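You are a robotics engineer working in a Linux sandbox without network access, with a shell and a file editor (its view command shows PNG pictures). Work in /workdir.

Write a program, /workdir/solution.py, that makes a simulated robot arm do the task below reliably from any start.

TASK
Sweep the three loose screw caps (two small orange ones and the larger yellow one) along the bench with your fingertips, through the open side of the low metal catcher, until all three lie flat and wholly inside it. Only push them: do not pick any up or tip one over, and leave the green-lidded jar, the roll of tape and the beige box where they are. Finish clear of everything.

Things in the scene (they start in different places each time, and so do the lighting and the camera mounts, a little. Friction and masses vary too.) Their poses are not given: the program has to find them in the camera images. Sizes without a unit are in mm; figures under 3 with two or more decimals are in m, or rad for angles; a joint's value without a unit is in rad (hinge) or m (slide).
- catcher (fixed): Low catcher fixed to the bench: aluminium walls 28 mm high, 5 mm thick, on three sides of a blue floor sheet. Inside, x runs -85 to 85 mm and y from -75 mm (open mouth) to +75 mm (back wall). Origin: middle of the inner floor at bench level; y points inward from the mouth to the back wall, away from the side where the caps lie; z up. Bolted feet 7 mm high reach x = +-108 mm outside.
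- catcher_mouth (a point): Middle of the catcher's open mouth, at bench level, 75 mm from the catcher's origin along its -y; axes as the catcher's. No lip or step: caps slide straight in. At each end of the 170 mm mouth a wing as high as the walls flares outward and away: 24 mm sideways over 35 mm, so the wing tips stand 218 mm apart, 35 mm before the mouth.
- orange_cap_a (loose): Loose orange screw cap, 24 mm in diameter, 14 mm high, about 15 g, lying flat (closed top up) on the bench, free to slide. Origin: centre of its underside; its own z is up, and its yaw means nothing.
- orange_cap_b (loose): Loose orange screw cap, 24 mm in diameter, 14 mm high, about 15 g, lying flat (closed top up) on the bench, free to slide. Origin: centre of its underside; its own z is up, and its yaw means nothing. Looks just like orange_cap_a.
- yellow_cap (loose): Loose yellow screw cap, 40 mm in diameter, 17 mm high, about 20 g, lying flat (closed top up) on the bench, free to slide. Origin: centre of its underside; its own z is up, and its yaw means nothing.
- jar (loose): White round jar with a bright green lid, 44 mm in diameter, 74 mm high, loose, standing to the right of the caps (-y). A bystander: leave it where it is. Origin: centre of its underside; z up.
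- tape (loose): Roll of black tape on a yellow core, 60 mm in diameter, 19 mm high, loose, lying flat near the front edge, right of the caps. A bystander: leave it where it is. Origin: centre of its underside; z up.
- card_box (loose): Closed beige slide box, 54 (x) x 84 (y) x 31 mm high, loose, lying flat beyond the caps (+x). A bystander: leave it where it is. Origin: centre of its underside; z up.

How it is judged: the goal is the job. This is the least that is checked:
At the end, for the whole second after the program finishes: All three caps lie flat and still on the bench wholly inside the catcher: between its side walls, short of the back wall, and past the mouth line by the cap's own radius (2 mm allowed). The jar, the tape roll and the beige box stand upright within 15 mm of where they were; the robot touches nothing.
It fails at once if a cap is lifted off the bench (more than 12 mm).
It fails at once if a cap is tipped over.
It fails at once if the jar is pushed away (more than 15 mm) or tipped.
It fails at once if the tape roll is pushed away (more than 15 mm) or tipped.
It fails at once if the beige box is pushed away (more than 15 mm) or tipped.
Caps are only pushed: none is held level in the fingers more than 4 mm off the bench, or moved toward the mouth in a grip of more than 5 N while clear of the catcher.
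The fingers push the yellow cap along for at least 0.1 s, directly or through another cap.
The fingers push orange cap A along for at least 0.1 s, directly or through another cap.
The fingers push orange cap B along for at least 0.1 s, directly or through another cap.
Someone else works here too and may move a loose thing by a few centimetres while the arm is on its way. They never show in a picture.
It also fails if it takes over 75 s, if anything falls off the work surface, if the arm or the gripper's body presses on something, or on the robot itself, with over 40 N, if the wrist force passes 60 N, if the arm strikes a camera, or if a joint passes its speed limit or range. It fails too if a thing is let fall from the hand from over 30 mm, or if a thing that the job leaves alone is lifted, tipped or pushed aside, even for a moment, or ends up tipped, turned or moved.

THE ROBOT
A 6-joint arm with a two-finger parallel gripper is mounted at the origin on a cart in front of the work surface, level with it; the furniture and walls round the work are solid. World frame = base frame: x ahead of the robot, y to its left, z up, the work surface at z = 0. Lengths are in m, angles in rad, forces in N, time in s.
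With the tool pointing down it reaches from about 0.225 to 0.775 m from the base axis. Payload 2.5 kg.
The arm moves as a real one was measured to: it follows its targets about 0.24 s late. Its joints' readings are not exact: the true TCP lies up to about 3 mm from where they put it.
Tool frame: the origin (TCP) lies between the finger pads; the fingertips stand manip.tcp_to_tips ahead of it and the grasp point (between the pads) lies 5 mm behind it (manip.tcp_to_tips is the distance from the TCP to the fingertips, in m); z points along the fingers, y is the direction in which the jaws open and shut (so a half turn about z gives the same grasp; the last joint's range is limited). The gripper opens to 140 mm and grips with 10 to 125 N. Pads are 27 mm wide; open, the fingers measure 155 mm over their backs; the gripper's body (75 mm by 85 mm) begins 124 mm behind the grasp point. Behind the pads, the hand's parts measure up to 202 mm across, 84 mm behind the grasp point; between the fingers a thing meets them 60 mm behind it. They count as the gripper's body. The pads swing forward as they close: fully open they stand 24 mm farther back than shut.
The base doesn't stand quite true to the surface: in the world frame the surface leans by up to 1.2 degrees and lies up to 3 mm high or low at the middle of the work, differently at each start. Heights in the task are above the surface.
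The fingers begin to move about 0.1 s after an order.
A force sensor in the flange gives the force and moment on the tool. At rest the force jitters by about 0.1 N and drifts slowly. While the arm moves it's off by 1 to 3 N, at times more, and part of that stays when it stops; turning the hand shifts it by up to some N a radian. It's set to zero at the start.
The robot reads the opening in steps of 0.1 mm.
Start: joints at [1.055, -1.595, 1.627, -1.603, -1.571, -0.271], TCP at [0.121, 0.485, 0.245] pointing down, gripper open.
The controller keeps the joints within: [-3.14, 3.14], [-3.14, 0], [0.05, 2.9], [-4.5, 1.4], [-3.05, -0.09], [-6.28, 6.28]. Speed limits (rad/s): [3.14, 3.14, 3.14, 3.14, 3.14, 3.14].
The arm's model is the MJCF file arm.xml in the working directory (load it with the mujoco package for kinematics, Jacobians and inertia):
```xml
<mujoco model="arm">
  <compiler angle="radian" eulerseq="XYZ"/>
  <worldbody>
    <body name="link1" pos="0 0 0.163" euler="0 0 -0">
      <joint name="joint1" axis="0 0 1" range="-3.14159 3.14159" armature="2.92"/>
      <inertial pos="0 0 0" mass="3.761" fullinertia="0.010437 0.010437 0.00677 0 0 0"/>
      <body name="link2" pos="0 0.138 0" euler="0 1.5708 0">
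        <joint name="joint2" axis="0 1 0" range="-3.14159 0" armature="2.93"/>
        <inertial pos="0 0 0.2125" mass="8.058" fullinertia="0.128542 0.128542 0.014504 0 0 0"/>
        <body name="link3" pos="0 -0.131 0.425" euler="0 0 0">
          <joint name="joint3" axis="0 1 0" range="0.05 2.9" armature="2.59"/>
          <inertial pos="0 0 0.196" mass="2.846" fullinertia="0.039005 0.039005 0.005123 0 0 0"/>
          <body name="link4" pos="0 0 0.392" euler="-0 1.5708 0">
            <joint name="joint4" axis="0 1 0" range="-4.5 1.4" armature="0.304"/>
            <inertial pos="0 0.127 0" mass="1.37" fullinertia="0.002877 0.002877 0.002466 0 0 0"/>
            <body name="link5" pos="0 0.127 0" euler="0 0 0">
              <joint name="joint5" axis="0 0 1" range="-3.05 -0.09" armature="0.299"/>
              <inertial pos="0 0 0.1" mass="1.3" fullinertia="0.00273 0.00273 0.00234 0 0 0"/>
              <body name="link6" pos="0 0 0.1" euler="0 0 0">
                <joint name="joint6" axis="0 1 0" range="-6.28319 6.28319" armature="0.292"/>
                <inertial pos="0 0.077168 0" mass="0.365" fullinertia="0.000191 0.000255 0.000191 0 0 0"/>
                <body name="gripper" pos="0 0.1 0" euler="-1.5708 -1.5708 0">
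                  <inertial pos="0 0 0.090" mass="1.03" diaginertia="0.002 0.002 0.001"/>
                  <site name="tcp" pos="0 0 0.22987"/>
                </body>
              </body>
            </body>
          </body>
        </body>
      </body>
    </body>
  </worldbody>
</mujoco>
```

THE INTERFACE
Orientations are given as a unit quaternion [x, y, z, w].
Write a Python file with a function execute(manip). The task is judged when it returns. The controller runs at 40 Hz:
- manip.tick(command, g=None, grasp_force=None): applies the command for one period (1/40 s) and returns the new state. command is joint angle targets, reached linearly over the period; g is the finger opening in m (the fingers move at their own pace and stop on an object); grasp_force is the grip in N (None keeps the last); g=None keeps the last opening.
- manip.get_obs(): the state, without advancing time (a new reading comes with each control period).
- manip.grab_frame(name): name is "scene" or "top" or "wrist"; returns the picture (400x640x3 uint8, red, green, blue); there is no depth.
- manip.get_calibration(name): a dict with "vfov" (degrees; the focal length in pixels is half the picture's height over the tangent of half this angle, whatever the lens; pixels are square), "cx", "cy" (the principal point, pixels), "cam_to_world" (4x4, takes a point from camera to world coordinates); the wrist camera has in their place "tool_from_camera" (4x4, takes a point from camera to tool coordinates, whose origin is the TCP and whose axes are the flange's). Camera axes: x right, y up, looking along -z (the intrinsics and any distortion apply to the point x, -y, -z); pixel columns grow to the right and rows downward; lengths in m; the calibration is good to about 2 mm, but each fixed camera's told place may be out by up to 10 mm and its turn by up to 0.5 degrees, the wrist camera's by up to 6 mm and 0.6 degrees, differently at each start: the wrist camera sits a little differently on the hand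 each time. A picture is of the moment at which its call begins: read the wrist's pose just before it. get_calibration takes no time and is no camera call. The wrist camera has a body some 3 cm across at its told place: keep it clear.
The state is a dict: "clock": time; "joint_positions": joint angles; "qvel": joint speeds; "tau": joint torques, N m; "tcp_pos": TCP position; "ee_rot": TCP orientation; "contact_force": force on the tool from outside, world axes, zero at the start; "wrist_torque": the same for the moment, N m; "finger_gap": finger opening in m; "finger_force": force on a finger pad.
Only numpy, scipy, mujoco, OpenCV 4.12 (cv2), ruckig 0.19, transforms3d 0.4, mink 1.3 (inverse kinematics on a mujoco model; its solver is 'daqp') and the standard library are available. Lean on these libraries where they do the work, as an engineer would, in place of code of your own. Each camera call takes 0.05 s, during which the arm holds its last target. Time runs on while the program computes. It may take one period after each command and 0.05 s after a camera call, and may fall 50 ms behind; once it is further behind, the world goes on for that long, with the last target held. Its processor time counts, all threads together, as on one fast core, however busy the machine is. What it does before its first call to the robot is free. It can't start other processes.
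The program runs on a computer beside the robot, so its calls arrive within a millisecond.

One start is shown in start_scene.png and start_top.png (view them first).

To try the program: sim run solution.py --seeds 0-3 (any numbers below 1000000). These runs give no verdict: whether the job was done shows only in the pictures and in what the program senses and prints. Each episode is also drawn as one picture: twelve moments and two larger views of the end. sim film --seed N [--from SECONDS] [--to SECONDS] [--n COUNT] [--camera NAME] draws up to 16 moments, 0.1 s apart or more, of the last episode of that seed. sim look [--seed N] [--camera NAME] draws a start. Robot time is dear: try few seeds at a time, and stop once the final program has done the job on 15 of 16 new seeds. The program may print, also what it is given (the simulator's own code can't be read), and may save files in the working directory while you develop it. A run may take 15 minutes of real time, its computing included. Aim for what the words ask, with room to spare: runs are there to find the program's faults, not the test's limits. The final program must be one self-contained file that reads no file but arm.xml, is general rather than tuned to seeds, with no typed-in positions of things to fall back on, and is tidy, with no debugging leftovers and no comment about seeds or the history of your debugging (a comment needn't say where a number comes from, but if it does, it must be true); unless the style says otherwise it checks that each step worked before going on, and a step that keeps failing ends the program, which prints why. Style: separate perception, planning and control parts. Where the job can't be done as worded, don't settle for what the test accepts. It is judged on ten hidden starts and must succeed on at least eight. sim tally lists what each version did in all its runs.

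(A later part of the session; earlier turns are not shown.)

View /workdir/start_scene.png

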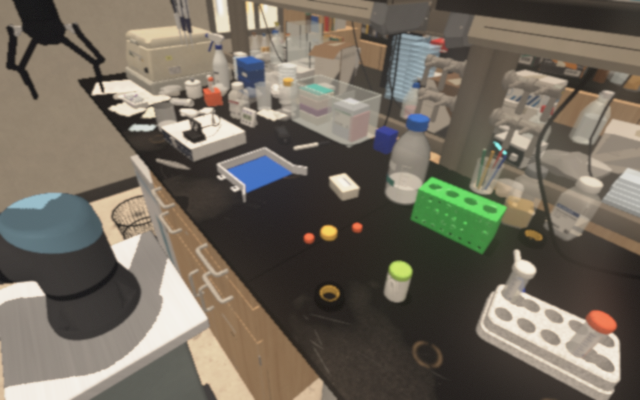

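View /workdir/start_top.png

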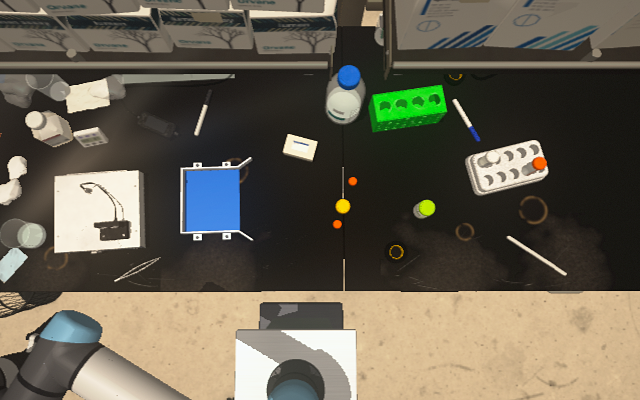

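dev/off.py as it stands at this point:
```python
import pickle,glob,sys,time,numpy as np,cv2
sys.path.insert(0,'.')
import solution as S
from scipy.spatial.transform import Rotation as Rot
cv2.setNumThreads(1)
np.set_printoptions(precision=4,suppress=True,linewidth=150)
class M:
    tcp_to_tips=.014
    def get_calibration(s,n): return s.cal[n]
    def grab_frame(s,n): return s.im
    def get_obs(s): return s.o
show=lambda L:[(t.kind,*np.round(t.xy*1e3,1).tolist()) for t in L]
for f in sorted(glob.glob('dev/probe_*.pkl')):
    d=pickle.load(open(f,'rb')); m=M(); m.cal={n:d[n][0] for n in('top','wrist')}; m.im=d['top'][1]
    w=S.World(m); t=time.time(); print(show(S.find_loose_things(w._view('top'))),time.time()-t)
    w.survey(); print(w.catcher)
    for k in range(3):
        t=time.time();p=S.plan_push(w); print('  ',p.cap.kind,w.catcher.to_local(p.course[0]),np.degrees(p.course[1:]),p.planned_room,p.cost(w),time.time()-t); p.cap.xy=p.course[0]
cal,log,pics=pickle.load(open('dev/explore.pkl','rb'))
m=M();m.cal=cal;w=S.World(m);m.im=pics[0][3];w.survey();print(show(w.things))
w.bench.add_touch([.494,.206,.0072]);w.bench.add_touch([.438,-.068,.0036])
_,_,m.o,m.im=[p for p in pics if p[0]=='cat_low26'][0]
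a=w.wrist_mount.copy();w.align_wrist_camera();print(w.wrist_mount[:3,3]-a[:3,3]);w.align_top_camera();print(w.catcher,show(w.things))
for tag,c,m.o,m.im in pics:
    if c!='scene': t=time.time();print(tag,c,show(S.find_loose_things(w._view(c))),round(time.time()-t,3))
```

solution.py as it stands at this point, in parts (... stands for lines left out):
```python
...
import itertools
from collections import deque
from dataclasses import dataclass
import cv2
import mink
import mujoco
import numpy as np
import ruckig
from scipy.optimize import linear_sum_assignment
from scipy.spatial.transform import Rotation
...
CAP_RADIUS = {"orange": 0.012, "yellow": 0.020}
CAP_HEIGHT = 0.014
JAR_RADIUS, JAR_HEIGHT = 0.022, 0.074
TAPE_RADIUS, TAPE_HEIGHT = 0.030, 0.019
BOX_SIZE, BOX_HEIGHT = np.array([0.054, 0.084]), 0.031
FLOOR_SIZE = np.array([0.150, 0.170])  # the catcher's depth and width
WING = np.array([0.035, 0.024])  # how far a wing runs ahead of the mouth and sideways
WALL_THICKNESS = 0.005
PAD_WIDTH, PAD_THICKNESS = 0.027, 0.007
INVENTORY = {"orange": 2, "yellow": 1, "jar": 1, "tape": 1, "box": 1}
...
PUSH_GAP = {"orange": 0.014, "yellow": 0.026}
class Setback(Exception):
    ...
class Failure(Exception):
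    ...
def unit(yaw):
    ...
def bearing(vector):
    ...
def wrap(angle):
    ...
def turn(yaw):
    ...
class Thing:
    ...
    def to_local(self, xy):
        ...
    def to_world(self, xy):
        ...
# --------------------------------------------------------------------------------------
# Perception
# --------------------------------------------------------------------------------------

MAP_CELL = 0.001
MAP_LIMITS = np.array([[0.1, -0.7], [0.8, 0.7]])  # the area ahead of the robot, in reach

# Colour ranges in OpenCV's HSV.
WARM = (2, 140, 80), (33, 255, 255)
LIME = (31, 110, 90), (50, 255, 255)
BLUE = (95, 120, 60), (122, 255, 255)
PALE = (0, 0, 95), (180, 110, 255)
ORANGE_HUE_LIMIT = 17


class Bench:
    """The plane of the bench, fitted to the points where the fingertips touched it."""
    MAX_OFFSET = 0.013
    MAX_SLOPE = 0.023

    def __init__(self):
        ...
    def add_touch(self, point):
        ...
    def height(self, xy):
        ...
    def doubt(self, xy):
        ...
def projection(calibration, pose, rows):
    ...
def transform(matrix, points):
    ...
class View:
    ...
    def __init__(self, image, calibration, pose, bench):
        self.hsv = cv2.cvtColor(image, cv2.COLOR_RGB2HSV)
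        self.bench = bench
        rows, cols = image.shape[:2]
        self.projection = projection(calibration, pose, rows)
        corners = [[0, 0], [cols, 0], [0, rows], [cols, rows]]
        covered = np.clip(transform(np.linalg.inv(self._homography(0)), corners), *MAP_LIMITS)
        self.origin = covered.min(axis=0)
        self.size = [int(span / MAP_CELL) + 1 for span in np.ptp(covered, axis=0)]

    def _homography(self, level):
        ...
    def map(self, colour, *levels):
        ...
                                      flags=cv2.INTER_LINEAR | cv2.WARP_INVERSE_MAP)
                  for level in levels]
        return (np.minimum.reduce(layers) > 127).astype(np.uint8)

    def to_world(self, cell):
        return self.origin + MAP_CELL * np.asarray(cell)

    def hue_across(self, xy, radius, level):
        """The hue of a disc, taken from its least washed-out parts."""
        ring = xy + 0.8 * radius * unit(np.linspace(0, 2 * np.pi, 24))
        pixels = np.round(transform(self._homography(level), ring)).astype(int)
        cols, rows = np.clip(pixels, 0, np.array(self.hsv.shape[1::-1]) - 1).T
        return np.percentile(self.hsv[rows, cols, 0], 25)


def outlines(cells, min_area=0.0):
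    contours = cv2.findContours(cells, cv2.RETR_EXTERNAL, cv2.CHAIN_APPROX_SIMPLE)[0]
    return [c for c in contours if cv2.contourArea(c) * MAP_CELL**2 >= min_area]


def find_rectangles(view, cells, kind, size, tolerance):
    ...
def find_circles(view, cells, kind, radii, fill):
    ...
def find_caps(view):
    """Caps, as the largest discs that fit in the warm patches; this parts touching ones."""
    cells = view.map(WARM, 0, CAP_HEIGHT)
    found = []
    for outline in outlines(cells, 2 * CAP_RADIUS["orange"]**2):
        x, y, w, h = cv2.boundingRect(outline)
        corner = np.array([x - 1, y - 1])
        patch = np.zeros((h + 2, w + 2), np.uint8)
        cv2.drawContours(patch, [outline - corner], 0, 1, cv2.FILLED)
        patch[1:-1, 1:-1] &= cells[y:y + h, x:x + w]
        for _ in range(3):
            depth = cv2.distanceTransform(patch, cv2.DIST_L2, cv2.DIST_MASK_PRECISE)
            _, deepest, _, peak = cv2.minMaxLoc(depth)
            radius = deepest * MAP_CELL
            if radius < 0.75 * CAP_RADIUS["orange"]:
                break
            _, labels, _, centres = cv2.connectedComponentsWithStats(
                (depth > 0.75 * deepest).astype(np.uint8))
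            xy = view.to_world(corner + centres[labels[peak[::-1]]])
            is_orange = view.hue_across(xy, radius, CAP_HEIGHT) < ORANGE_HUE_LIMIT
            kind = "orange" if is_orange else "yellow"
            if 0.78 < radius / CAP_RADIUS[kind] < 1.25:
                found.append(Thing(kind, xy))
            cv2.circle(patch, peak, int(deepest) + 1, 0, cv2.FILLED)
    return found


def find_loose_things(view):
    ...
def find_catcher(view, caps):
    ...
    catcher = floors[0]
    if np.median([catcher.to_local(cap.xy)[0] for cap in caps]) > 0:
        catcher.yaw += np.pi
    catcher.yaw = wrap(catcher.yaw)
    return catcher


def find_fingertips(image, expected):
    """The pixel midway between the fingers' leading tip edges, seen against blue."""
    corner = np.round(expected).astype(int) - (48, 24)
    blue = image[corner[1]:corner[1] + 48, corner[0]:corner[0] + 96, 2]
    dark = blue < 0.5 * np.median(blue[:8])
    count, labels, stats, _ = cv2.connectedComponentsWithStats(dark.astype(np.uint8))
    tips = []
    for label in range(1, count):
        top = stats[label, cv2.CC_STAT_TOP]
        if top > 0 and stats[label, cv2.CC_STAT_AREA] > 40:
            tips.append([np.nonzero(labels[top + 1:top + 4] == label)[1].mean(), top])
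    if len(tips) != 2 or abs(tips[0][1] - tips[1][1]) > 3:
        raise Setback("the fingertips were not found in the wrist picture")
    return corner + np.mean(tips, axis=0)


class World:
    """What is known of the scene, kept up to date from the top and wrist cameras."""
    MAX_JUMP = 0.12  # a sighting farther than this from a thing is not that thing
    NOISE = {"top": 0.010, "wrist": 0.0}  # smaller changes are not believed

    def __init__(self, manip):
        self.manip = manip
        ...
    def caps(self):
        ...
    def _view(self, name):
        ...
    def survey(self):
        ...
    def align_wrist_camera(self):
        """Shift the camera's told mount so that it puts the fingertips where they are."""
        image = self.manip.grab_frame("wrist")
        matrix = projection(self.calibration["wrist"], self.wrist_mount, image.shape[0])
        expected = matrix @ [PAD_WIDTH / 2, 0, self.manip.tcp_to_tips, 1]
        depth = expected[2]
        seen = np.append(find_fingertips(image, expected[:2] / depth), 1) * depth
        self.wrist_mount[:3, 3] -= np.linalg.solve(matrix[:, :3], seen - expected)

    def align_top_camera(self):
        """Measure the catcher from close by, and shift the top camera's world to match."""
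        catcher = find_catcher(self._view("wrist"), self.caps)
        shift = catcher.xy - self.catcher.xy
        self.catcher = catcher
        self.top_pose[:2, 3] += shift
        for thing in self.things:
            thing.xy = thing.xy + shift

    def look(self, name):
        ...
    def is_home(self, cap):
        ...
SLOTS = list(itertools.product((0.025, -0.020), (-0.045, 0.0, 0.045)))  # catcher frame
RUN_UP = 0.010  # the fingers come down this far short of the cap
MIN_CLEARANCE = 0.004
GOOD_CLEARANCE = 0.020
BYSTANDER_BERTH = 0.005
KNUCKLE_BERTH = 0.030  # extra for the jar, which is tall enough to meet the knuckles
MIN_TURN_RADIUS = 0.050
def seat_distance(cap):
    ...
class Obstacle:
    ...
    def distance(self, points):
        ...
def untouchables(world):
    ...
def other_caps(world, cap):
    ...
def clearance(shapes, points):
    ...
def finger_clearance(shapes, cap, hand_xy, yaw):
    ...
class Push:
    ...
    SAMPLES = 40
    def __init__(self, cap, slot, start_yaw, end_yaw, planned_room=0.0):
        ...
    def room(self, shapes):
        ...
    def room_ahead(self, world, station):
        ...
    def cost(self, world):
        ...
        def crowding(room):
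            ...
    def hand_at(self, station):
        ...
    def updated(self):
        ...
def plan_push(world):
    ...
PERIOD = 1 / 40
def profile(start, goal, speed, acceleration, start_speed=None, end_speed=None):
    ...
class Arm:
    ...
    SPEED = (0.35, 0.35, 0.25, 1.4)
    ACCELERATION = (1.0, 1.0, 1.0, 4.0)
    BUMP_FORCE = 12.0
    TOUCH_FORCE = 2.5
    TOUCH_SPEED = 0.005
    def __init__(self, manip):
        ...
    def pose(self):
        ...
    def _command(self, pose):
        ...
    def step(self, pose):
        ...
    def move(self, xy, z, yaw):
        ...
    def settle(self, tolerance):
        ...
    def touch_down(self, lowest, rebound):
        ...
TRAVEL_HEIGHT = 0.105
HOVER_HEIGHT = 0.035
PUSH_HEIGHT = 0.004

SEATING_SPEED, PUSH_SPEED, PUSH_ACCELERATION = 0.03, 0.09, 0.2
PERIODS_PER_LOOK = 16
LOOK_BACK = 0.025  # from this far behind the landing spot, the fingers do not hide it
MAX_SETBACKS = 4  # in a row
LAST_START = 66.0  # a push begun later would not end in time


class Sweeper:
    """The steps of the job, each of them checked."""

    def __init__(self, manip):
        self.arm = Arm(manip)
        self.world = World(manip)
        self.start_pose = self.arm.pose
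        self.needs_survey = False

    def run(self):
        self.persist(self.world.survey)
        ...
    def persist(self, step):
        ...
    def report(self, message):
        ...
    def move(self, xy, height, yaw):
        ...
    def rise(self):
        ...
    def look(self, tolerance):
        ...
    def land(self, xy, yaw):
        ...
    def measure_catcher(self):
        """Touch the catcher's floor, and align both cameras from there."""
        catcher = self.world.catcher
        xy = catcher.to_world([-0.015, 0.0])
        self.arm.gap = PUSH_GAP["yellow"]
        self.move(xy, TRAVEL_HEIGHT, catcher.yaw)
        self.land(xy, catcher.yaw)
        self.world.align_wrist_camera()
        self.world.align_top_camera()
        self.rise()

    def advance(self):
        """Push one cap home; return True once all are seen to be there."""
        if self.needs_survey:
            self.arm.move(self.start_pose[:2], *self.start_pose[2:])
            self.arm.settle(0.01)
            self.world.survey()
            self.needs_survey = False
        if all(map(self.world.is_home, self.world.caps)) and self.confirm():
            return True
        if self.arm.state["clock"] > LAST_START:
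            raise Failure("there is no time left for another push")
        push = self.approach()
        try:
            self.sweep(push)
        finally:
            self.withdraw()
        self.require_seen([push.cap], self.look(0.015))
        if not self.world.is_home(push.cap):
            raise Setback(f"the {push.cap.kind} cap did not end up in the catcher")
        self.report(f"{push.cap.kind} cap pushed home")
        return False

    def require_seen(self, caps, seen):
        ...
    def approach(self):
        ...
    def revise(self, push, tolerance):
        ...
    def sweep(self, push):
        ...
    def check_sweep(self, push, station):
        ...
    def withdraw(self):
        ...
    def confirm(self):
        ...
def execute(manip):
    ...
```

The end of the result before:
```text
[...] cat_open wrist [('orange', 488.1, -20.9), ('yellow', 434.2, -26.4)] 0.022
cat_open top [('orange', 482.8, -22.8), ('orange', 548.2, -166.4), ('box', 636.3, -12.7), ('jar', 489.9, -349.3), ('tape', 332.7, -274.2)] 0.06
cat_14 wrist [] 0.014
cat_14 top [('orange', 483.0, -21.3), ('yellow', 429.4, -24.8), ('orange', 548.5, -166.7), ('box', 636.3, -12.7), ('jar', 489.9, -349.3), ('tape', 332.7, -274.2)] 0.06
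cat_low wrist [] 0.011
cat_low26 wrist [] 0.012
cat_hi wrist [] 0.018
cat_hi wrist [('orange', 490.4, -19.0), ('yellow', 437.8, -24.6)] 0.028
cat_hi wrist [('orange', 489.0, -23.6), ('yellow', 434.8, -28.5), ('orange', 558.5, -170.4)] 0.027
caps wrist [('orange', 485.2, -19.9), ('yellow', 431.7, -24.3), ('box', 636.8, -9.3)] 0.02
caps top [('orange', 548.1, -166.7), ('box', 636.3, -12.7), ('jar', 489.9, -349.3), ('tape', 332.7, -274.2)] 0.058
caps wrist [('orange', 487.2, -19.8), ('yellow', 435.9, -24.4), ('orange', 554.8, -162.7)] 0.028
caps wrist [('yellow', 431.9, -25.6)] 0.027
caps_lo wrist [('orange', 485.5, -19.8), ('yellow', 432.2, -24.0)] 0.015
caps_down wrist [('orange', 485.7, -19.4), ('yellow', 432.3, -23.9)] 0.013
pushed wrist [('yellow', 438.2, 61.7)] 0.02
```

```bash
cd /workdir; cat > dev/rec_tail.py <<'E'

_execute=execute
def execute(manip):
    import pickle,time
    class P:
        tcp_to_tips=manip.tcp_to_tips
        def get_calibration(s,n): return manip.get_calibration(n)
        def get_obs(s): return manip.get_obs()
        def tick(s,*a,**k):
            o=manip.tick(*a,**k); log.append(o); return o
        def grab_frame(s,n):
            o=manip.get_obs(); im=manip.grab_frame(n); pics.append((n,o,im)); return im
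    log=[];pics=[];seat=[]
    cs=Sweeper.check_sweep
    def cs2(self,push,station):
        pose=self.arm.pose; cs(self,push,station)
        s=Thing('s',pose[:2]+seat_distance(push.cap)*unit(pose[3]),pose[3])
        seat.append(tuple(np.round(s.to_local(push.cap.xy)*1e3).astype(int).tolist()))
    Sweeper.check_sweep=cs2
    sw=Sweeper.sweep
    def sw2(self,push):
        seat.clear(); t=self.arm.state['clock']
        try: sw(self,push)
        finally: print('   t',round(t,1),'room',round(push.planned_room*1e3),'yaws',np.degrees(push.course[1:]).round(),'touch',(self.world.bench.touches[-1]*1e3).round(1),str(seat).replace(' ',''))
    Sweeper.sweep=sw2
    try: _execute(P())
    finally:
        name='dev/rec_%d.pkl'%time.time_ns(); print(name)
        pickle.dump(({n:manip.get_calibration(n) for n in('top','wrist')},log,pics),open(name,'wb'))
E
cat solution.py dev/rec_tail.py > rec.py; sim run rec.py --seeds 0-2
```

```text
seed 0: ran (30.41 s, 0.08 s of it while the program computed)
  peaks (forces smoothed over 0.04 s; joint_speed as a share of its limit): {'wrist_N': 9.53, 'joint_speed': 0.32}
  printed:
       t 11.8 room 19 yaws [86. 86.] touch [429.3 -61.6   3.6] [(10,0),(7,0),(1,0),(1,0),(1,0),(1,0),(1,0),(0,0),(1,0),(1,0),(1,0)]
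    [17.7 s] yellow cap pushed home
       t 22.2 room 20 yaws [79. 79.] touch [479.8 -52.    4.1] [(10,0),(8,0),(2,0),(2,0),(2,0),(2,0),(2,0),(1,0)]
    [27.1 s] setback: the orange cap is not where it was expected
    [28.9 s] setback: found 1 of 2 things of kind 'orange'
    [29.0 s] setback: found 1 of 2 things of kind 'orange'
    [29.1 s] setback: found 1 of 2 things of kind 'orange'
    [29.1 s] stopped: 4 setbacks in a row, the last: found 1 of 2 things of kind 'orange'
    dev/rec_1799218003698178182.pkl
seed 1: ran (16.42 s, 0.27 s of it while the program computed)
  peaks (forces smoothed over 0.04 s; joint_speed as a share of its limit): {'wrist_N': 9.17, 'joint_speed': 0.4}
  printed:
    [ 5.7 s] setback: the fingertips were not found in the wrist picture
    [ 8.5 s] setback: the fingertips were not found in the wrist picture
    [11.2 s] setback: the fingertips were not found in the wrist picture
    [14.0 s] setback: the fingertips were not found in the wrist picture
    [14.8 s] stopped: 4 setbacks in a row, the last: the fingertips were not found in the wrist picture
    dev/rec_1799217974731002376.pkl
seed 2: ran (42.14 s, 0.34 s of it while the program computed)
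  peaks (forces smoothed over 0.04 s; joint_speed as a share of its limit): {'wrist_N': 9.96, 'joint_speed': 0.38}; upsets: ['orange_cap_a was moved 19 mm at 7.0 s']
  printed:
       t 12.7 room 25 yaws [81. 81.] touch [424.8 -84.6  -0. ] [(9,0),(7,0),(2,0),(2,0),(2,0)]
    [16.4 s] setback: the orange cap is not where it was expected
       t 23.7 room 38 yaws [81. 81.] touch [442.1  31.6   1.7] []
    [24.8 s] setback: the orange cap is not where it was expected
       t 31.7 room 38 yaws [81. 81.] touch [442.3  31.6   1.7] []
    [32.8 s] setback: the orange cap is not where it was expected
       t 39.7 room 38 yaws [81. 81.] touch [442.2  31.5   1.7] []
    [40.8 s] setback: the orange cap is not where it was expected
    [40.8 s] stopped: 4 setbacks in a row, the last: the orange cap is not where it was expected
    dev/rec_1799218022452881842.pkl
seed 0 drawn, picture: /workdir/pics/film_8_0.png
seed 1 drawn, picture: /workdir/pics/film_8_1.png
seed 2 drawn, picture: /workdir/pics/film_8_2.png
3 run
```

```bash
cd /workdir; cat > dev/v3.py <<'E'
import pickle,cv2,numpy as np
def L(f): return pickle.load(open(f,'rb'))
ims=[]
for f,ts in (('dev/rec_1799218003698178182.pkl',[25.7,26.2,29]),('dev/rec_1799217974731002376.pkl',[5.6,8.4]),('dev/rec_1799218022452881842.pkl',[15.2,22,23.7,31.7])):
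    cal,log,pics=L(f)
    for t in ts:
        n,o,im=min(pics,key=lambda p:abs(p[1]['clock']-t)); 
        ims.append(cv2.putText(im[...,::-1].copy(),'%.2f'%o['clock'],(5,20),0,.7,(0,0,255),2))
cv2.imwrite('dev/w.png',np.vstack([np.hstack(ims[i:i+3]) for i in range(0,9,3)]))
E
python dev/v3.py
```

View /workdir/dev/w.png

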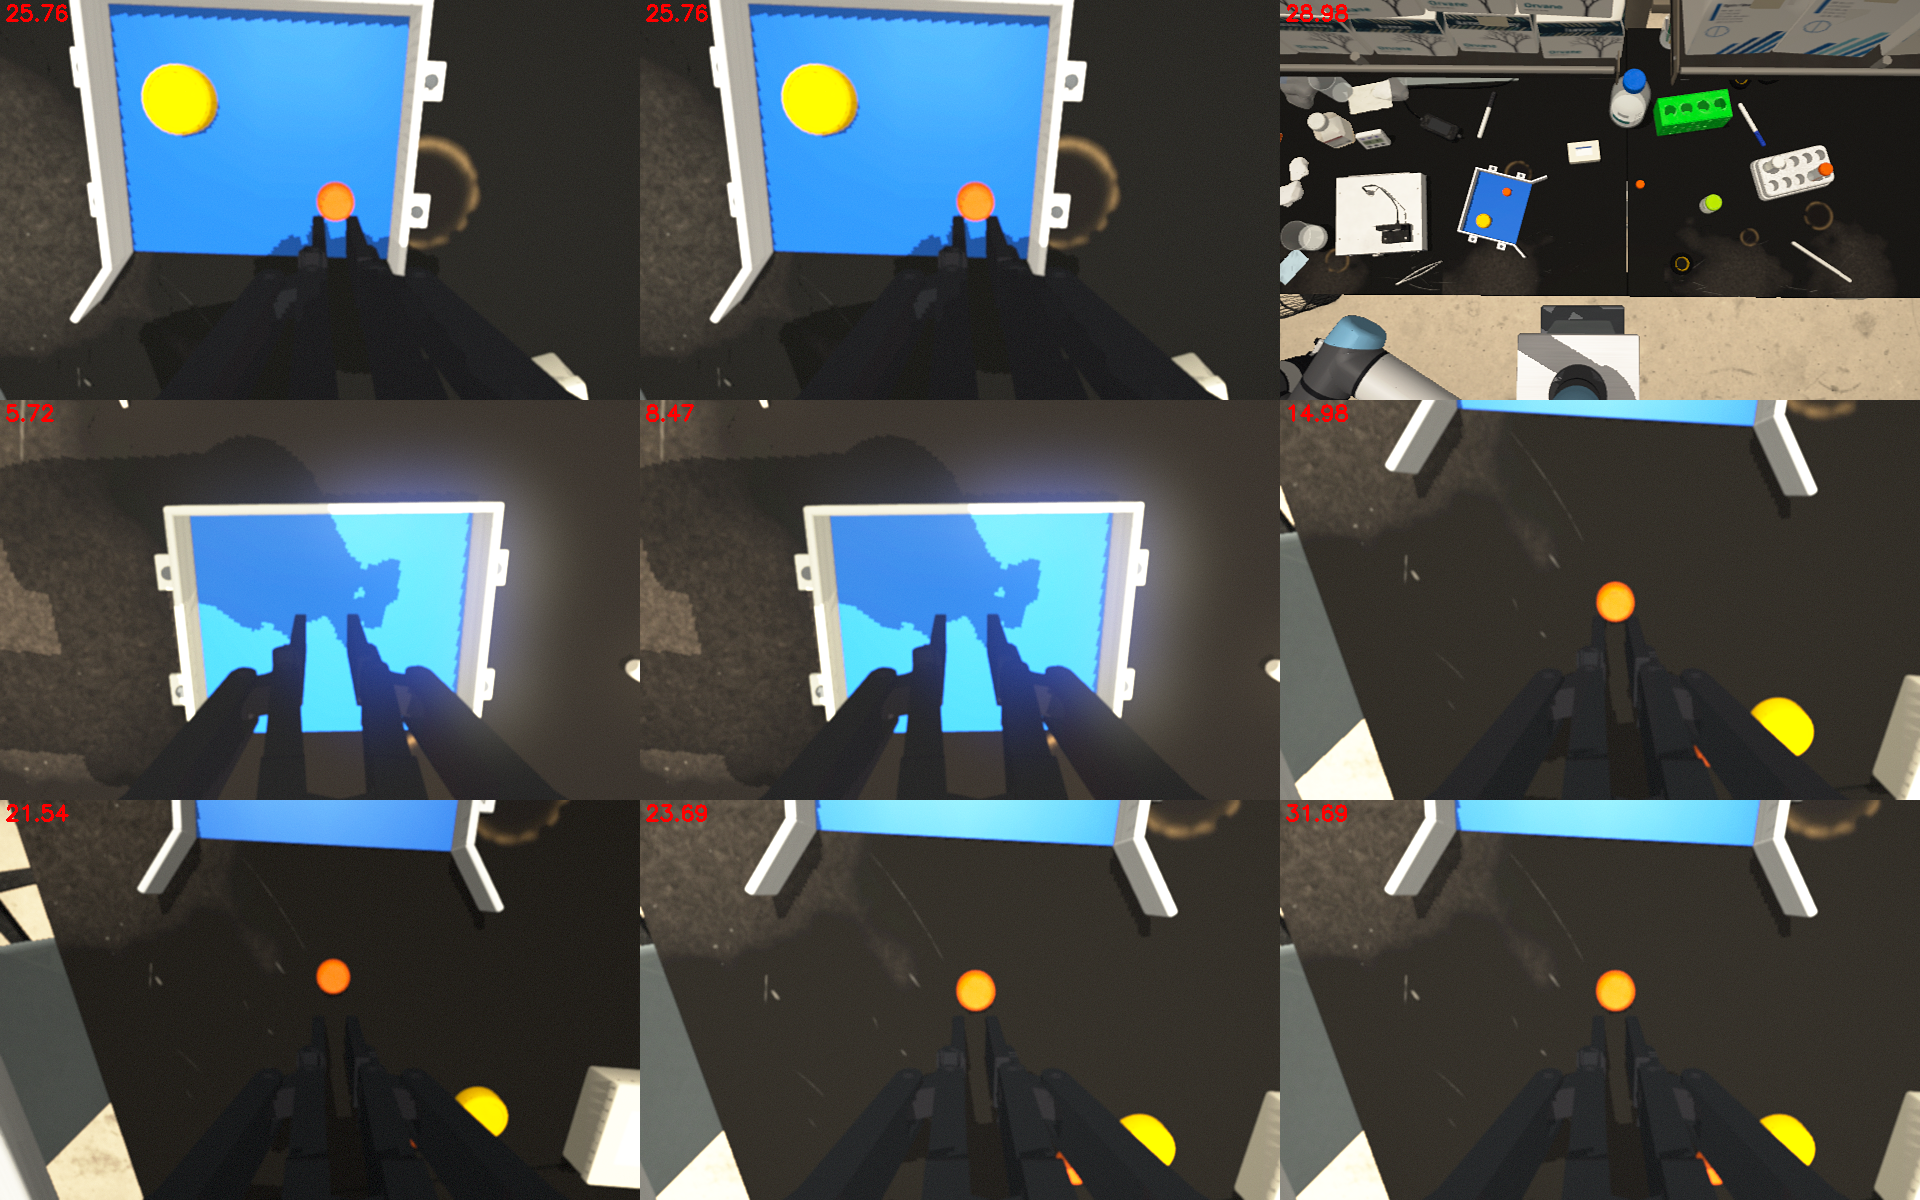

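```bash
cd /workdir; cat > dev/b.py <<'E'
import pickle,cv2,numpy as np,sys,glob
sys.path.insert(0,'.')
import solution as S
cal,log,pics=pickle.load(open('dev/rec_1799217974731002376.pkl','rb'))
im=pics[1][2]; W=cal['wrist']
e=S.projection(W,W['tool_from_camera'],400)@[.0135,0,.014,1]; e=e[:2]/e[2]; print(e,pics[1][1]['finger_gap'])
try: print(S.find_fingertips(im,e))
except Exception as x: print(x)
c=np.round(e).astype(int)-(48,24); b=im[c[1]:c[1]+48,c[0]:c[0]+96,2]
print(cv2.connectedComponentsWithStats((b<.5*np.median(b[:8])).astype('u1'))[2]); np.set_printoptions(linewidth=200); print(b[24:40,12:30]);print(b[24:40,66:84])
hsv=cv2.cvtColor(im,cv2.COLOR_RGB2HSV)
for p in [(150,420),(150,250),(280,330),(95,420),(200,500),(110,420),(200,485),(270,370)]: print(p,hsv[p],im[p])
cal,log,pics=pickle.load(open('dev/rec_1799218022452881842.pkl','rb'))
n,o,im=min(pics,key=lambda p:abs(p[1]['clock']-23.7));hsv=cv2.cvtColor(im,cv2.COLOR_RGB2HSV)
print(hsv[190,312:336].T, hsv[10,330])
cal,log,pics=pickle.load(open('dev/rec_1799218003698178182.pkl','rb'))
n,o,im=min(pics,key=lambda p:abs(p[1]['clock']-25.7));hsv=cv2.cvtColor(im,cv2.COLOR_RGB2HSV)
print(hsv[201,312:336].T);print(hsv[100,138:160].T)
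hsv=cv2.cvtColor(pics[-1][2],cv2.COLOR_RGB2HSV);print(hsv[191,218:236].T)
E
python dev/b.py
```

```text
[334.34560061 208.92232259] 0.025955
the fingertips were not found in the wrist picture
[[   0    0   96   48 4427]
 [   7   31   12   17  181]]
[[240 241 241 240 241 241 240 239 240 240 241 241 241 241 242 241 241 243]
 [241 240 240 240 241 240 241 240 240 240 240 241 241 241 240 242 242 242]
 [241 241 241 242 241 241 241 241 240 240 240 241 241 241 240 241 240 242]
 [240 240 240 239 240 239 239 239 241 240 243 240 240 241 242 240 241 241]
 [226 228 226 228 227 227 228 231 239 243 242 242 240 241 240 242 240 241]
 [180 175 178 178 178 176 180 196 228 238 241 241 241 242 241 241 240 242]
 [125 125 126 127 125 127 131 160 212 237 242 241 241 241 241 241 241 241]
 [107 108 109 109 108 108 113 140 202 236 243 240 240 242 241 242 241 241]
 [106 111 108 109 108 108 111 141 204 238 243 241 241 241 239 241 242 241]
 [107 109 112 110 112 109 112 144 201 238 241 241 241 241 241 243 242 242]
 [114 106 110 113 111 110 109 143 199 237 241 241 244 248 252 253 253 251]
 [107 109 110 112 110 111 111 139 204 239 244 243 248 255 255 255 255 255]
 [111 111 112 112 113 110 109 151 228 255 255 253 254 255 255 255 255 255]
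 [113 111 110 109 112 108 114 175 255 255 255 255 255 255 255 255 255 255]
 [106 111 108 108 109 108 112 194 255 255 255 255 255 255 255 255 255 255]
 [108 105 109 112 111 105 115 197 255 255 255 255 255 255 255 255 255 255]]
[[245 244 245 245 245 244 245 246 245 245 246 246 246 246 246 247 247 247]
 [245 245 245 245 245 245 245 246 245 246 246 246 247 246 247 246 247 247]
 [244 245 245 247 246 245 246 246 246 246 246 246 246 246 246 247 246 246]
 [244 243 244 243 244 245 246 246 245 247 246 246 247 246 246 247 246 247]
 [228 228 229 227 229 235 242 246 246 246 246 246 247 246 246 247 246 248]
 [179 177 183 182 188 205 231 244 246 246 246 246 247 246 246 246 247 248]
 [148 152 151 149 156 167 205 236 245 246 246 247 246 246 247 247 246 246]
 [141 142 142 143 146 155 183 226 243 247 246 246 247 247 245 246 247 247]
 [143 144 148 145 144 150 167 220 241 246 247 246 245 246 247 246 247 247]
 [144 146 147 144 145 146 163 200 235 246 246 246 247 245 246 246 246 247]
 [144 140 142 145 147 146 150 182 226 246 247 247 246 246 245 246 247 247]
 [144 145 146 148 146 145 149 171 224 251 254 252 248 246 246 247 247 247]
 [145 144 141 145 146 146 146 166 229 255 255 255 252 247 246 247 246 247]
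 [142 144 146 145 149 146 145 161 231 255 255 255 254 247 246 246 246 247]
 [140 144 143 146 142 148 143 153 219 255 255 255 254 248 246 246 247 246]
 [144 145 146 147 146 148 144 151 191 255 255 255 254 247 246 246 247 246]]
(150, 420) [ 94 135 255] [120 236 255]
(150, 250) [106 182 239] [ 68 149 239]
(280, 330) [ 94 157 255] [ 98 233 255]
(95, 420) [115 101 142] [ 86  95 142]
(200, 500) [125  44 134] [115 111 134]
(110, 420) [  0   0 255] [255 255 255]
(200, 485) [ 30   1 255] [255 255 254]
(270, 370) [113 167 134] [ 46  66 134]
[[ 20  19  23   8   9  11  16  19  19  21  22  22  22  23  23  23  23  23  23  23  23  23  23  23]
 [ 57  40  64 135 216 233 243 254 233 233 214 215 207 209 201 204 211 207 213 203 210 217 216 216]
 [ 54  51  52  89 184 255 255 255 255 255 255 255 255 255 255 255 255 255 255 255 255 255 255 255]] [ 94 106 255]
[[104 104 104 109 132 173  11  15  16  17  17  17  18  18  18  18  18  18  18  18  18  18  18  18]
 [200 202 203 162 109 132 202 244 238 229 221 224 220 217 219 211 209 205 208 214 209 213 215 217]
 [253 253 254 255 247 250 255 255 255 255 255 255 255 255 255 255 255 255 255 255 255 255 255 255]]
[[104 104 107 119  21  29  30  30  30  29  30  30  30  30  30  30  30  30  30  30  30  30]
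 [201 202 163  62  73 181 255 255 255 255 255 255 255 255 255 255 255 255 255 255 255 255]
 [253 254 255 252 255 255 255 255 255 255 255 255 255 255 255 255 255 255 255 255 255 255]]
[[108 108 107 108 169  13  14  13  14  13  14  13  10 120 107 108 108 108]
 [203 206 210 204 130 255 255 255 255 255 255 255 245 121 210 207 204 203]
 [221 220 222 211 210 255 255 253 253 253 255 255 226 150 228 223 221 220]]
```

```bash
cd /workdir; python - <<'E'
s=open('solution.py').read()
def R(a,b):
    global s
    assert s.count(a)==1,a
    s=s.replace(a,b)
R('''# Colour ranges in OpenCV's HSV.
WARM = (2, 140, 80), (33, 255, 255)
LIME = (31, 110, 90), (50, 255, 255)
BLUE = (95, 120, 60), (122, 255, 255)
PALE = (0, 0, 95), (180, 110, 255)
ORANGE_HUE_LIMIT = 17
''','''# Colour ranges in OpenCV's HSV, with hue running from -20 so that red is not split.
# They are wide because strong exposure turns orange to yellow and blue to cyan.
WARM = (-12, 120, 100), (32, 255, 255)
LIME = (31, 110, 90), (50, 255, 255)
BLUE = (85, 70, 70), (113, 255, 255)
PALE = (-20, 0, 95), (160, 110, 255)
ORANGE_HUE_LIMIT = 18
''')
R('''        self.hsv = cv2.cvtColor(image, cv2.COLOR_RGB2HSV)
''','''        self.hsv = cv2.cvtColor(image, cv2.COLOR_RGB2HSV).astype(np.int16)
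        self.hsv[..., 0] = (self.hsv[..., 0] + 20) % 180 - 20
''')
a=s.index('    def hue_across');b=s.index('def outlines')
s=s[:a]+'''    def reddest_hue(self, xy, radius, level):
        """The hue of a warm disc, taken from its least overexposed parts."""
        ring = xy + radius * unit(np.linspace(0, 2 * np.pi, 24))
        region = np.zeros(self.hsv.shape[:2], np.uint8)
        cv2.fillConvexPoly(region, transform(self._homography(level), ring).round().astype(int), 1)
        hues = self.hsv[(region & cv2.inRange(self.hsv, *WARM)) > 0, 0]
        return np.percentile(hues, 4) if len(hues) else np.inf


'''+s[b:]
R('''            if radius < 0.75 * CAP_RADIUS["orange"]:
''','''            if radius < 0.7 * CAP_RADIUS["orange"]:
''')
R('''            is_orange = view.hue_across(xy, radius, CAP_HEIGHT) < ORANGE_HUE_LIMIT
            kind = "orange" if is_orange else "yellow"
            if 0.78 < radius / CAP_RADIUS[kind] < 1.25:
                found.append(Thing(kind, xy))
''','''            is_reddish = view.reddest_hue(xy, radius + 0.002, CAP_HEIGHT) < ORANGE_HUE_LIMIT
            is_whole = max(w, h) < 2 * deepest + 5
            if radius < 1.25 * CAP_RADIUS["orange"] and (is_reddish or is_whole):
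                found.append(Thing("orange", xy))
            elif 0.82 < radius / CAP_RADIUS["yellow"] < 1.25 and not is_reddish:
                found.append(Thing("yellow", xy))
''')
R("outlines(cells, 2 * CAP_RADIUS[\"orange\"]**2)","outlines(cells, 1.5 * CAP_RADIUS[\"orange\"]**2)")
a=s.index('def find_fingertips');b=s.index('class World')
s=s[:a]+'''def find_fingertip(image, expected):
    """The pixel in the middle of a finger's leading tip edge, seen against blue."""
    corner = np.round(expected).astype(int) - (22, 24)
    blue = image[corner[1]:corner[1] + 52, corner[0]:corner[0] + 45, 2]
    finger, floor = np.percentile(blue, 2), np.median(blue[:6])
    dark = (blue < finger + 0.3 * (floor - finger)).astype(np.uint8)
    count, labels, stats, _ = cv2.connectedComponentsWithStats(dark)
    if count > 1 and floor - finger > 30:
        label = 1 + stats[1:, cv2.CC_STAT_AREA].argmax()
        top = stats[label, cv2.CC_STAT_TOP]
        columns = np.nonzero(labels[top + 1:top + 4] == label)[1]
        if top > 0 and len(columns) and 4 < np.ptp(columns) < 18:
            return corner + [columns.mean(), top - 1]
    raise Setback("a fingertip was not found in the wrist picture")


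'''+s[b:]
a=s.index('        expected = matrix @ [PAD');b=s.index('    def align_top_camera')
s=s[:a]+'''        offset = (self.manip.get_obs()["finger_gap"] + PAD_THICKNESS) / 2
        shifts = []
        for side in (-offset, offset):
            expected = matrix @ [PAD_WIDTH / 2, side, self.manip.tcp_to_tips, 1]
            depth = expected[2]
            seen = np.append(find_fingertip(image, expected[:2] / depth), 1) * depth
            shifts.append(np.linalg.solve(matrix[:, :3], expected - seen))
        if np.linalg.norm(shifts[0] - shifts[1]) > 0.004:
            raise Setback("the two fingertips disagree about the wrist camera's place")
        self.wrist_mount[:3, 3] += np.mean(shifts, axis=0)

'''+s[b:]
R('''        xy = catcher.to_world([-0.015, 0.0])
''','''        xy = catcher.to_world(next(self.measuring_spots))
''')
R('''        self.needs_survey = False

    def run''','''        self.needs_survey = False
        self.measuring_spots = itertools.cycle(MEASURING_SPOTS)

    def run''')
R('''MAX_SETBACKS = 4''','''MEASURING_SPOTS = [(-0.015, 0.0), (0.0, 0.025), (0.0, -0.025)]  # catcher frame, in turn
MAX_SETBACKS = 4''')
open('solution.py','w').write(s)
E
cat > dev/replay.py <<'E'
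import pickle,glob,sys,time,numpy as np,cv2
sys.path.insert(0,'.')
import solution as S
cv2.setNumThreads(1)
np.set_printoptions(precision=4,suppress=True,linewidth=150)
class M:
    tcp_to_tips=.014
    def get_calibration(s,n): return s.cal[n]
    def grab_frame(s,n): return s.im
    def get_obs(s): return s.o
show=lambda L:' '.join('%s(%.0f,%.0f)'%(t.kind[0],*(t.xy*1e3)) for t in L)
rh=S.View.reddest_hue; H=[]
def rh2(s,xy,r,l):
    h=rh(s,xy,r,l); H.append((round(float(r*1e3-2),1),int(h))); return h
S.View.reddest_hue=rh2
for f in sys.argv[1:]:
    cal,log,pics=pickle.load(open(f,'rb'));m=M();m.cal=cal;w=S.World(m);m.im=pics[0][2];w.survey();print(f,show(w.things))
    _,m.o,m.im=pics[1]; w.bench.add_touch(m.o['tcp_pos']-[0,0,.017])
    a=w.wrist_mount.copy();w.align_wrist_camera();print(w.wrist_mount[:3,3]-a[:3,3]);w.align_top_camera();print(w.catcher)
    for c,m.o,m.im in pics[3:]:
        H.clear();t=time.time();print('  %.1f'%m.o['clock'],c,show(S.find_loose_things(w._view(c))),H,round(time.time()-t,3))
E
python dev/replay.py dev/rec_*.pkl; python dev/off.py | head -30
```

```text
dev/rec_1799217974731002376.pkl o(418,-90) o(479,-153) y(535,-32) j(448,-335) t(338,-248) b(634,-99)
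[0.0032 0.0051 0.0008]
Thing(kind='catcher', xy=array([0.4815, 0.2601]), yaw=np.float64(1.80002826716336))
  11.2 wrist  [] 0.027
  14.0 wrist  [] 0.031
dev/rec_1799218003698178182.pkl o(492,-20) o(557,-165) y(438,-23) j(498,-348) t(341,-274) b(646,-12)
[ 0.0044 -0.0004  0.0011]
Thing(kind='catcher', xy=array([0.4874, 0.2236]), yaw=np.float64(1.339705716367396))
  7.2 top o(483,-23) o(548,-167) b(636,-14) j(489,-350) t(333,-275) [(10.8, 9), (10.6, 9), (16.2, 9)] 0.149
  7.2 wrist o(485,-20) y(431,-24) o(552,-162) b(636,-9) t(339,-273) [(11.0, 9), (19.4, 22), (10.4, 9)] 0.057
  8.2 top o(548,-167) b(636,-14) j(489,-350) t(333,-275) [(10.6, 9), (16.2, 8)] 0.147
  8.2 wrist o(485,-19) y(432,-24) [(11.0, 8), (19.6, 21)] 0.04
  11.8 wrist o(485,-19) y(432,-24) [(11.2, 9), (19.4, 22)] 0.036
  12.2 wrist o(486,-19) y(432,-24) [(10.8, 9), (19.8, 22)] 0.034
  12.7 wrist o(486,-19) y(432,-18) [(11.2, 8), (19.7, 22)] 0.035
  13.1 wrist y(433,4) o(486,-19) [(19.7, 22), (10.6, 8)] 0.036
  13.6 wrist y(436,38) [(19.8, 22)] 0.034
  14.0 wrist y(438,74) [(19.7, 22)] 0.034
  14.5 wrist y(440,110) [(19.7, 22)] 0.034
  14.9 wrist y(442,145) [(19.2, 22)] 0.033
  15.4 wrist y(444,181) [(18.7, 24)] 0.035
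  15.8 wrist y(447,217) [(18.7, 22)] 0.034
  16.3 wrist y(449,249) [(18.7, 23)] 0.035
  17.7 top o(483,-23) o(548,-167) b(636,-14) j(489,-350) t(333,-275) [(10.8, 9), (10.6, 9), (16.2, 8)] 0.141
  17.7 wrist y(449,259) [(18.6, 20)] 0.044
  19.3 top y(448,257) o(548,-167) b(636,-14) j(489,-350) [(17.9, 20), (10.6, 9), (16.2, 8)] 0.14
  19.3 wrist o(485,-20) b(637,-9) [(11.7, 8)] 0.052
  20.3 top y(448,257) o(548,-167) b(636,-14) j(489,-350) t(333,-275) [(17.9, 20), (10.6, 9), (16.2, 8)] 0.144
  20.4 wrist o(486,-20) b(638,-9) [(11.0, 9)] 0.043
  22.2 wrist o(486,-20) [(11.0, 9)] 0.033
  22.6 wrist o(486,-20) [(11.0, 9)] 0.034
  23.1 wrist o(487,-14) [(11.0, 9)] 0.034
  23.5 wrist o(491,7) b(636,-9) [(11.0, 9)] 0.036
  24.0 wrist o(498,41) b(639,-9) [(11.0, 9)] 0.029
  24.4 wrist o(505,76) b(640,-9) [(10.8, 9)] 0.032
  24.9 wrist o(512,110) [(11.0, 9)] 0.035
  25.3 wrist y(447,258) o(519,145) [(17.7, 23), (10.8, 7)] 0.037
  25.8 wrist y(447,259) o(526,180) [(18.8, 24), (10.2, 1)] 0.035
  28.9 top y(448,257) o(528,197) o(548,-167) b(637,-14) j(489,-350) t(333,-276) [(17.9, 19), (10.0, -5), (10.6, 10), (16.2, 9)] 0.12
  29.0 top y(448,257) o(528,197) o(548,-167) b(637,-14) j(489,-350) t(333,-276) [(17.9, 19), (10.0, -5), (10.6, 9), (16.2, 8)] 0.14
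  29.1 top y(448,257) o(528,197) o(548,-167) b(637,-14) j(489,-350) t(333,-276) [(17.9, 19), (10.0, -5), (10.6, 9), (16.2, 8)] 0.14
dev/rec_1799218022452881842.pkl o(489,-62) o(437,-51) y(552,-60) j(518,-342) t(353,-262) b(660,-82)
[ 0.0044 -0.0002  0.0011]
Thing(kind='catcher', xy=array([0.4691, 0.2247]), yaw=np.float64(1.3684747803590867))
  7.8 top y(543,-66) j(509,-348) [(18.9, 21), (16.3, 8)] 0.135
  7.8 wrist o(430,-54) y(544,-63) o(497,-74) b(649,-85) [(11.4, 9), (19.0, 22), (10.8, 9)] 0.055
  8.8 top y(544,-66) b(650,-88) j(509,-348) [(18.0, 21), (16.3, 8)] 0.124
  8.9 wrist o(430,-53) y(543,-63) o(497,-73) [(11.0, 9), (18.9, 22), (10.8, 9)] 0.043
  12.7 wrist o(429,-52) y(543,-62) o(496,-73) [(11.0, 9), (19.1, 22), (10.4, 9)] 0.037
  13.2 wrist o(429,-52) y(543,-62) o(496,-73) [(11.0, 9), (19.0, 22), (10.4, 9)] 0.04
  13.6 wrist o(430,-46) y(543,-63) o(496,-72) [(10.8, 9), (19.0, 22), (10.4, 9)] 0.04
  14.1 wrist o(434,-25) y(544,-62) o(497,-72) [(10.6, 9), (19.0, 22), (10.4, 8)] 0.043
  14.5 wrist o(439,9) y(544,-62) [(11.0, 8), (19.2, 22)] 0.038
  15.0 wrist o(444,45) [(11.0, 8), (13.0, 21)] 0.039
  18.3 top o(446,61) y(543,-66) o(496,-77) b(650,-88) j(509,-348) t(343,-267) [(10.6, 9), (18.9, 21), (10.3, 9), (16.3, 8)] 0.142
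  20.5 top y(543,-66) o(496,-77) b(650,-88) j(509,-348) [(18.9, 21), (10.3, 9), (16.3, 8)] 0.129
  20.5 wrist o(447,63) y(545,-63) b(650,-85) [(11.4, 9), (19.0, 22)] 0.052
  21.5 top y(543,-66) o(497,-78) b(650,-88) j(509,-348) [(18.9, 21), (10.0, 10), (16.3, 8)] 0.118
  21.5 wrist o(447,64) [(11.0, 8), (12.0, 22)] 0.034
  23.7 wrist o(447,64) [(11.3, 8), (9.2, 20)] 0.027
  26.8 top o(446,61) y(543,-66) o(496,-77) b(650,-88) j(509,-348) t(343,-267) [(10.6, 10), (18.9, 21), (10.3, 9), (16.3, 8)] 0.135
  29.0 top y(543,-66) o(496,-77) b(650,-88) j(509,-348) [(18.9, 21), (10.3, 9), (16.3, 8)] 0.127
  29.0 wrist o(447,63) y(545,-63) b(650,-85) [(11.2, 9), (19.0, 22)] 0.061
  30.0 top y(543,-66) o(497,-78) b(650,-88) j(509,-348) [(18.9, 21), (10.0, 9), (16.3, 8)] 0.145
  30.0 wrist o(447,64) [(11.0, 9), (12.0, 22)] 0.044
  31.7 wrist o(447,64) [(11.7, 8), (9.1, 20)] 0.035
  34.8 top o(446,61) y(543,-66) o(496,-77) b(650,-88) j(509,-348) t(343,-267) [(10.6, 10), (18.9, 21), (10.3, 9), (16.3, 8)] 0.129
  37.0 top y(543,-66) o(496,-77) b(650,-88) j(509,-348) [(18.9, 21), (10.3, 10), (16.3, 8)] 0.13
  37.0 wrist o(447,63) y(545,-63) b(650,-85) [(11.4, 8), (19.1, 22)] 0.054
  38.0 top y(543,-66) o(497,-78) b(650,-88) j(509,-348) [(18.9, 21), (10.0, 10), (16.3, 8)] 0.143
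  38.0 wrist o(447,64) [(11.0, 9), (12.0, 22)] 0.042
  39.7 wrist o(447,64) [(11.4, 8), (9.1, 20)] 0.038
[('orange', 543.8, -83.9), ('orange', 421.3, -109.3), ('yellow', 490.6, -160.1), ('box', 643.9, -91.8), ('jar', 506.7, -339.5)] 0.10336899757385254
Traceback (most recent call last):
  File "/workdir/dev/off.py", line 16, in <module>
    w.survey(); print(w.catcher)
    ~~~~~~~~^^
  File "/workdir/solution.py", line 313, in survey
    raise Setback(f"found {len(matches)} of {count} things of kind '{kind}'")
solution.Setback: found 0 of 1 things of kind 'tape'
```

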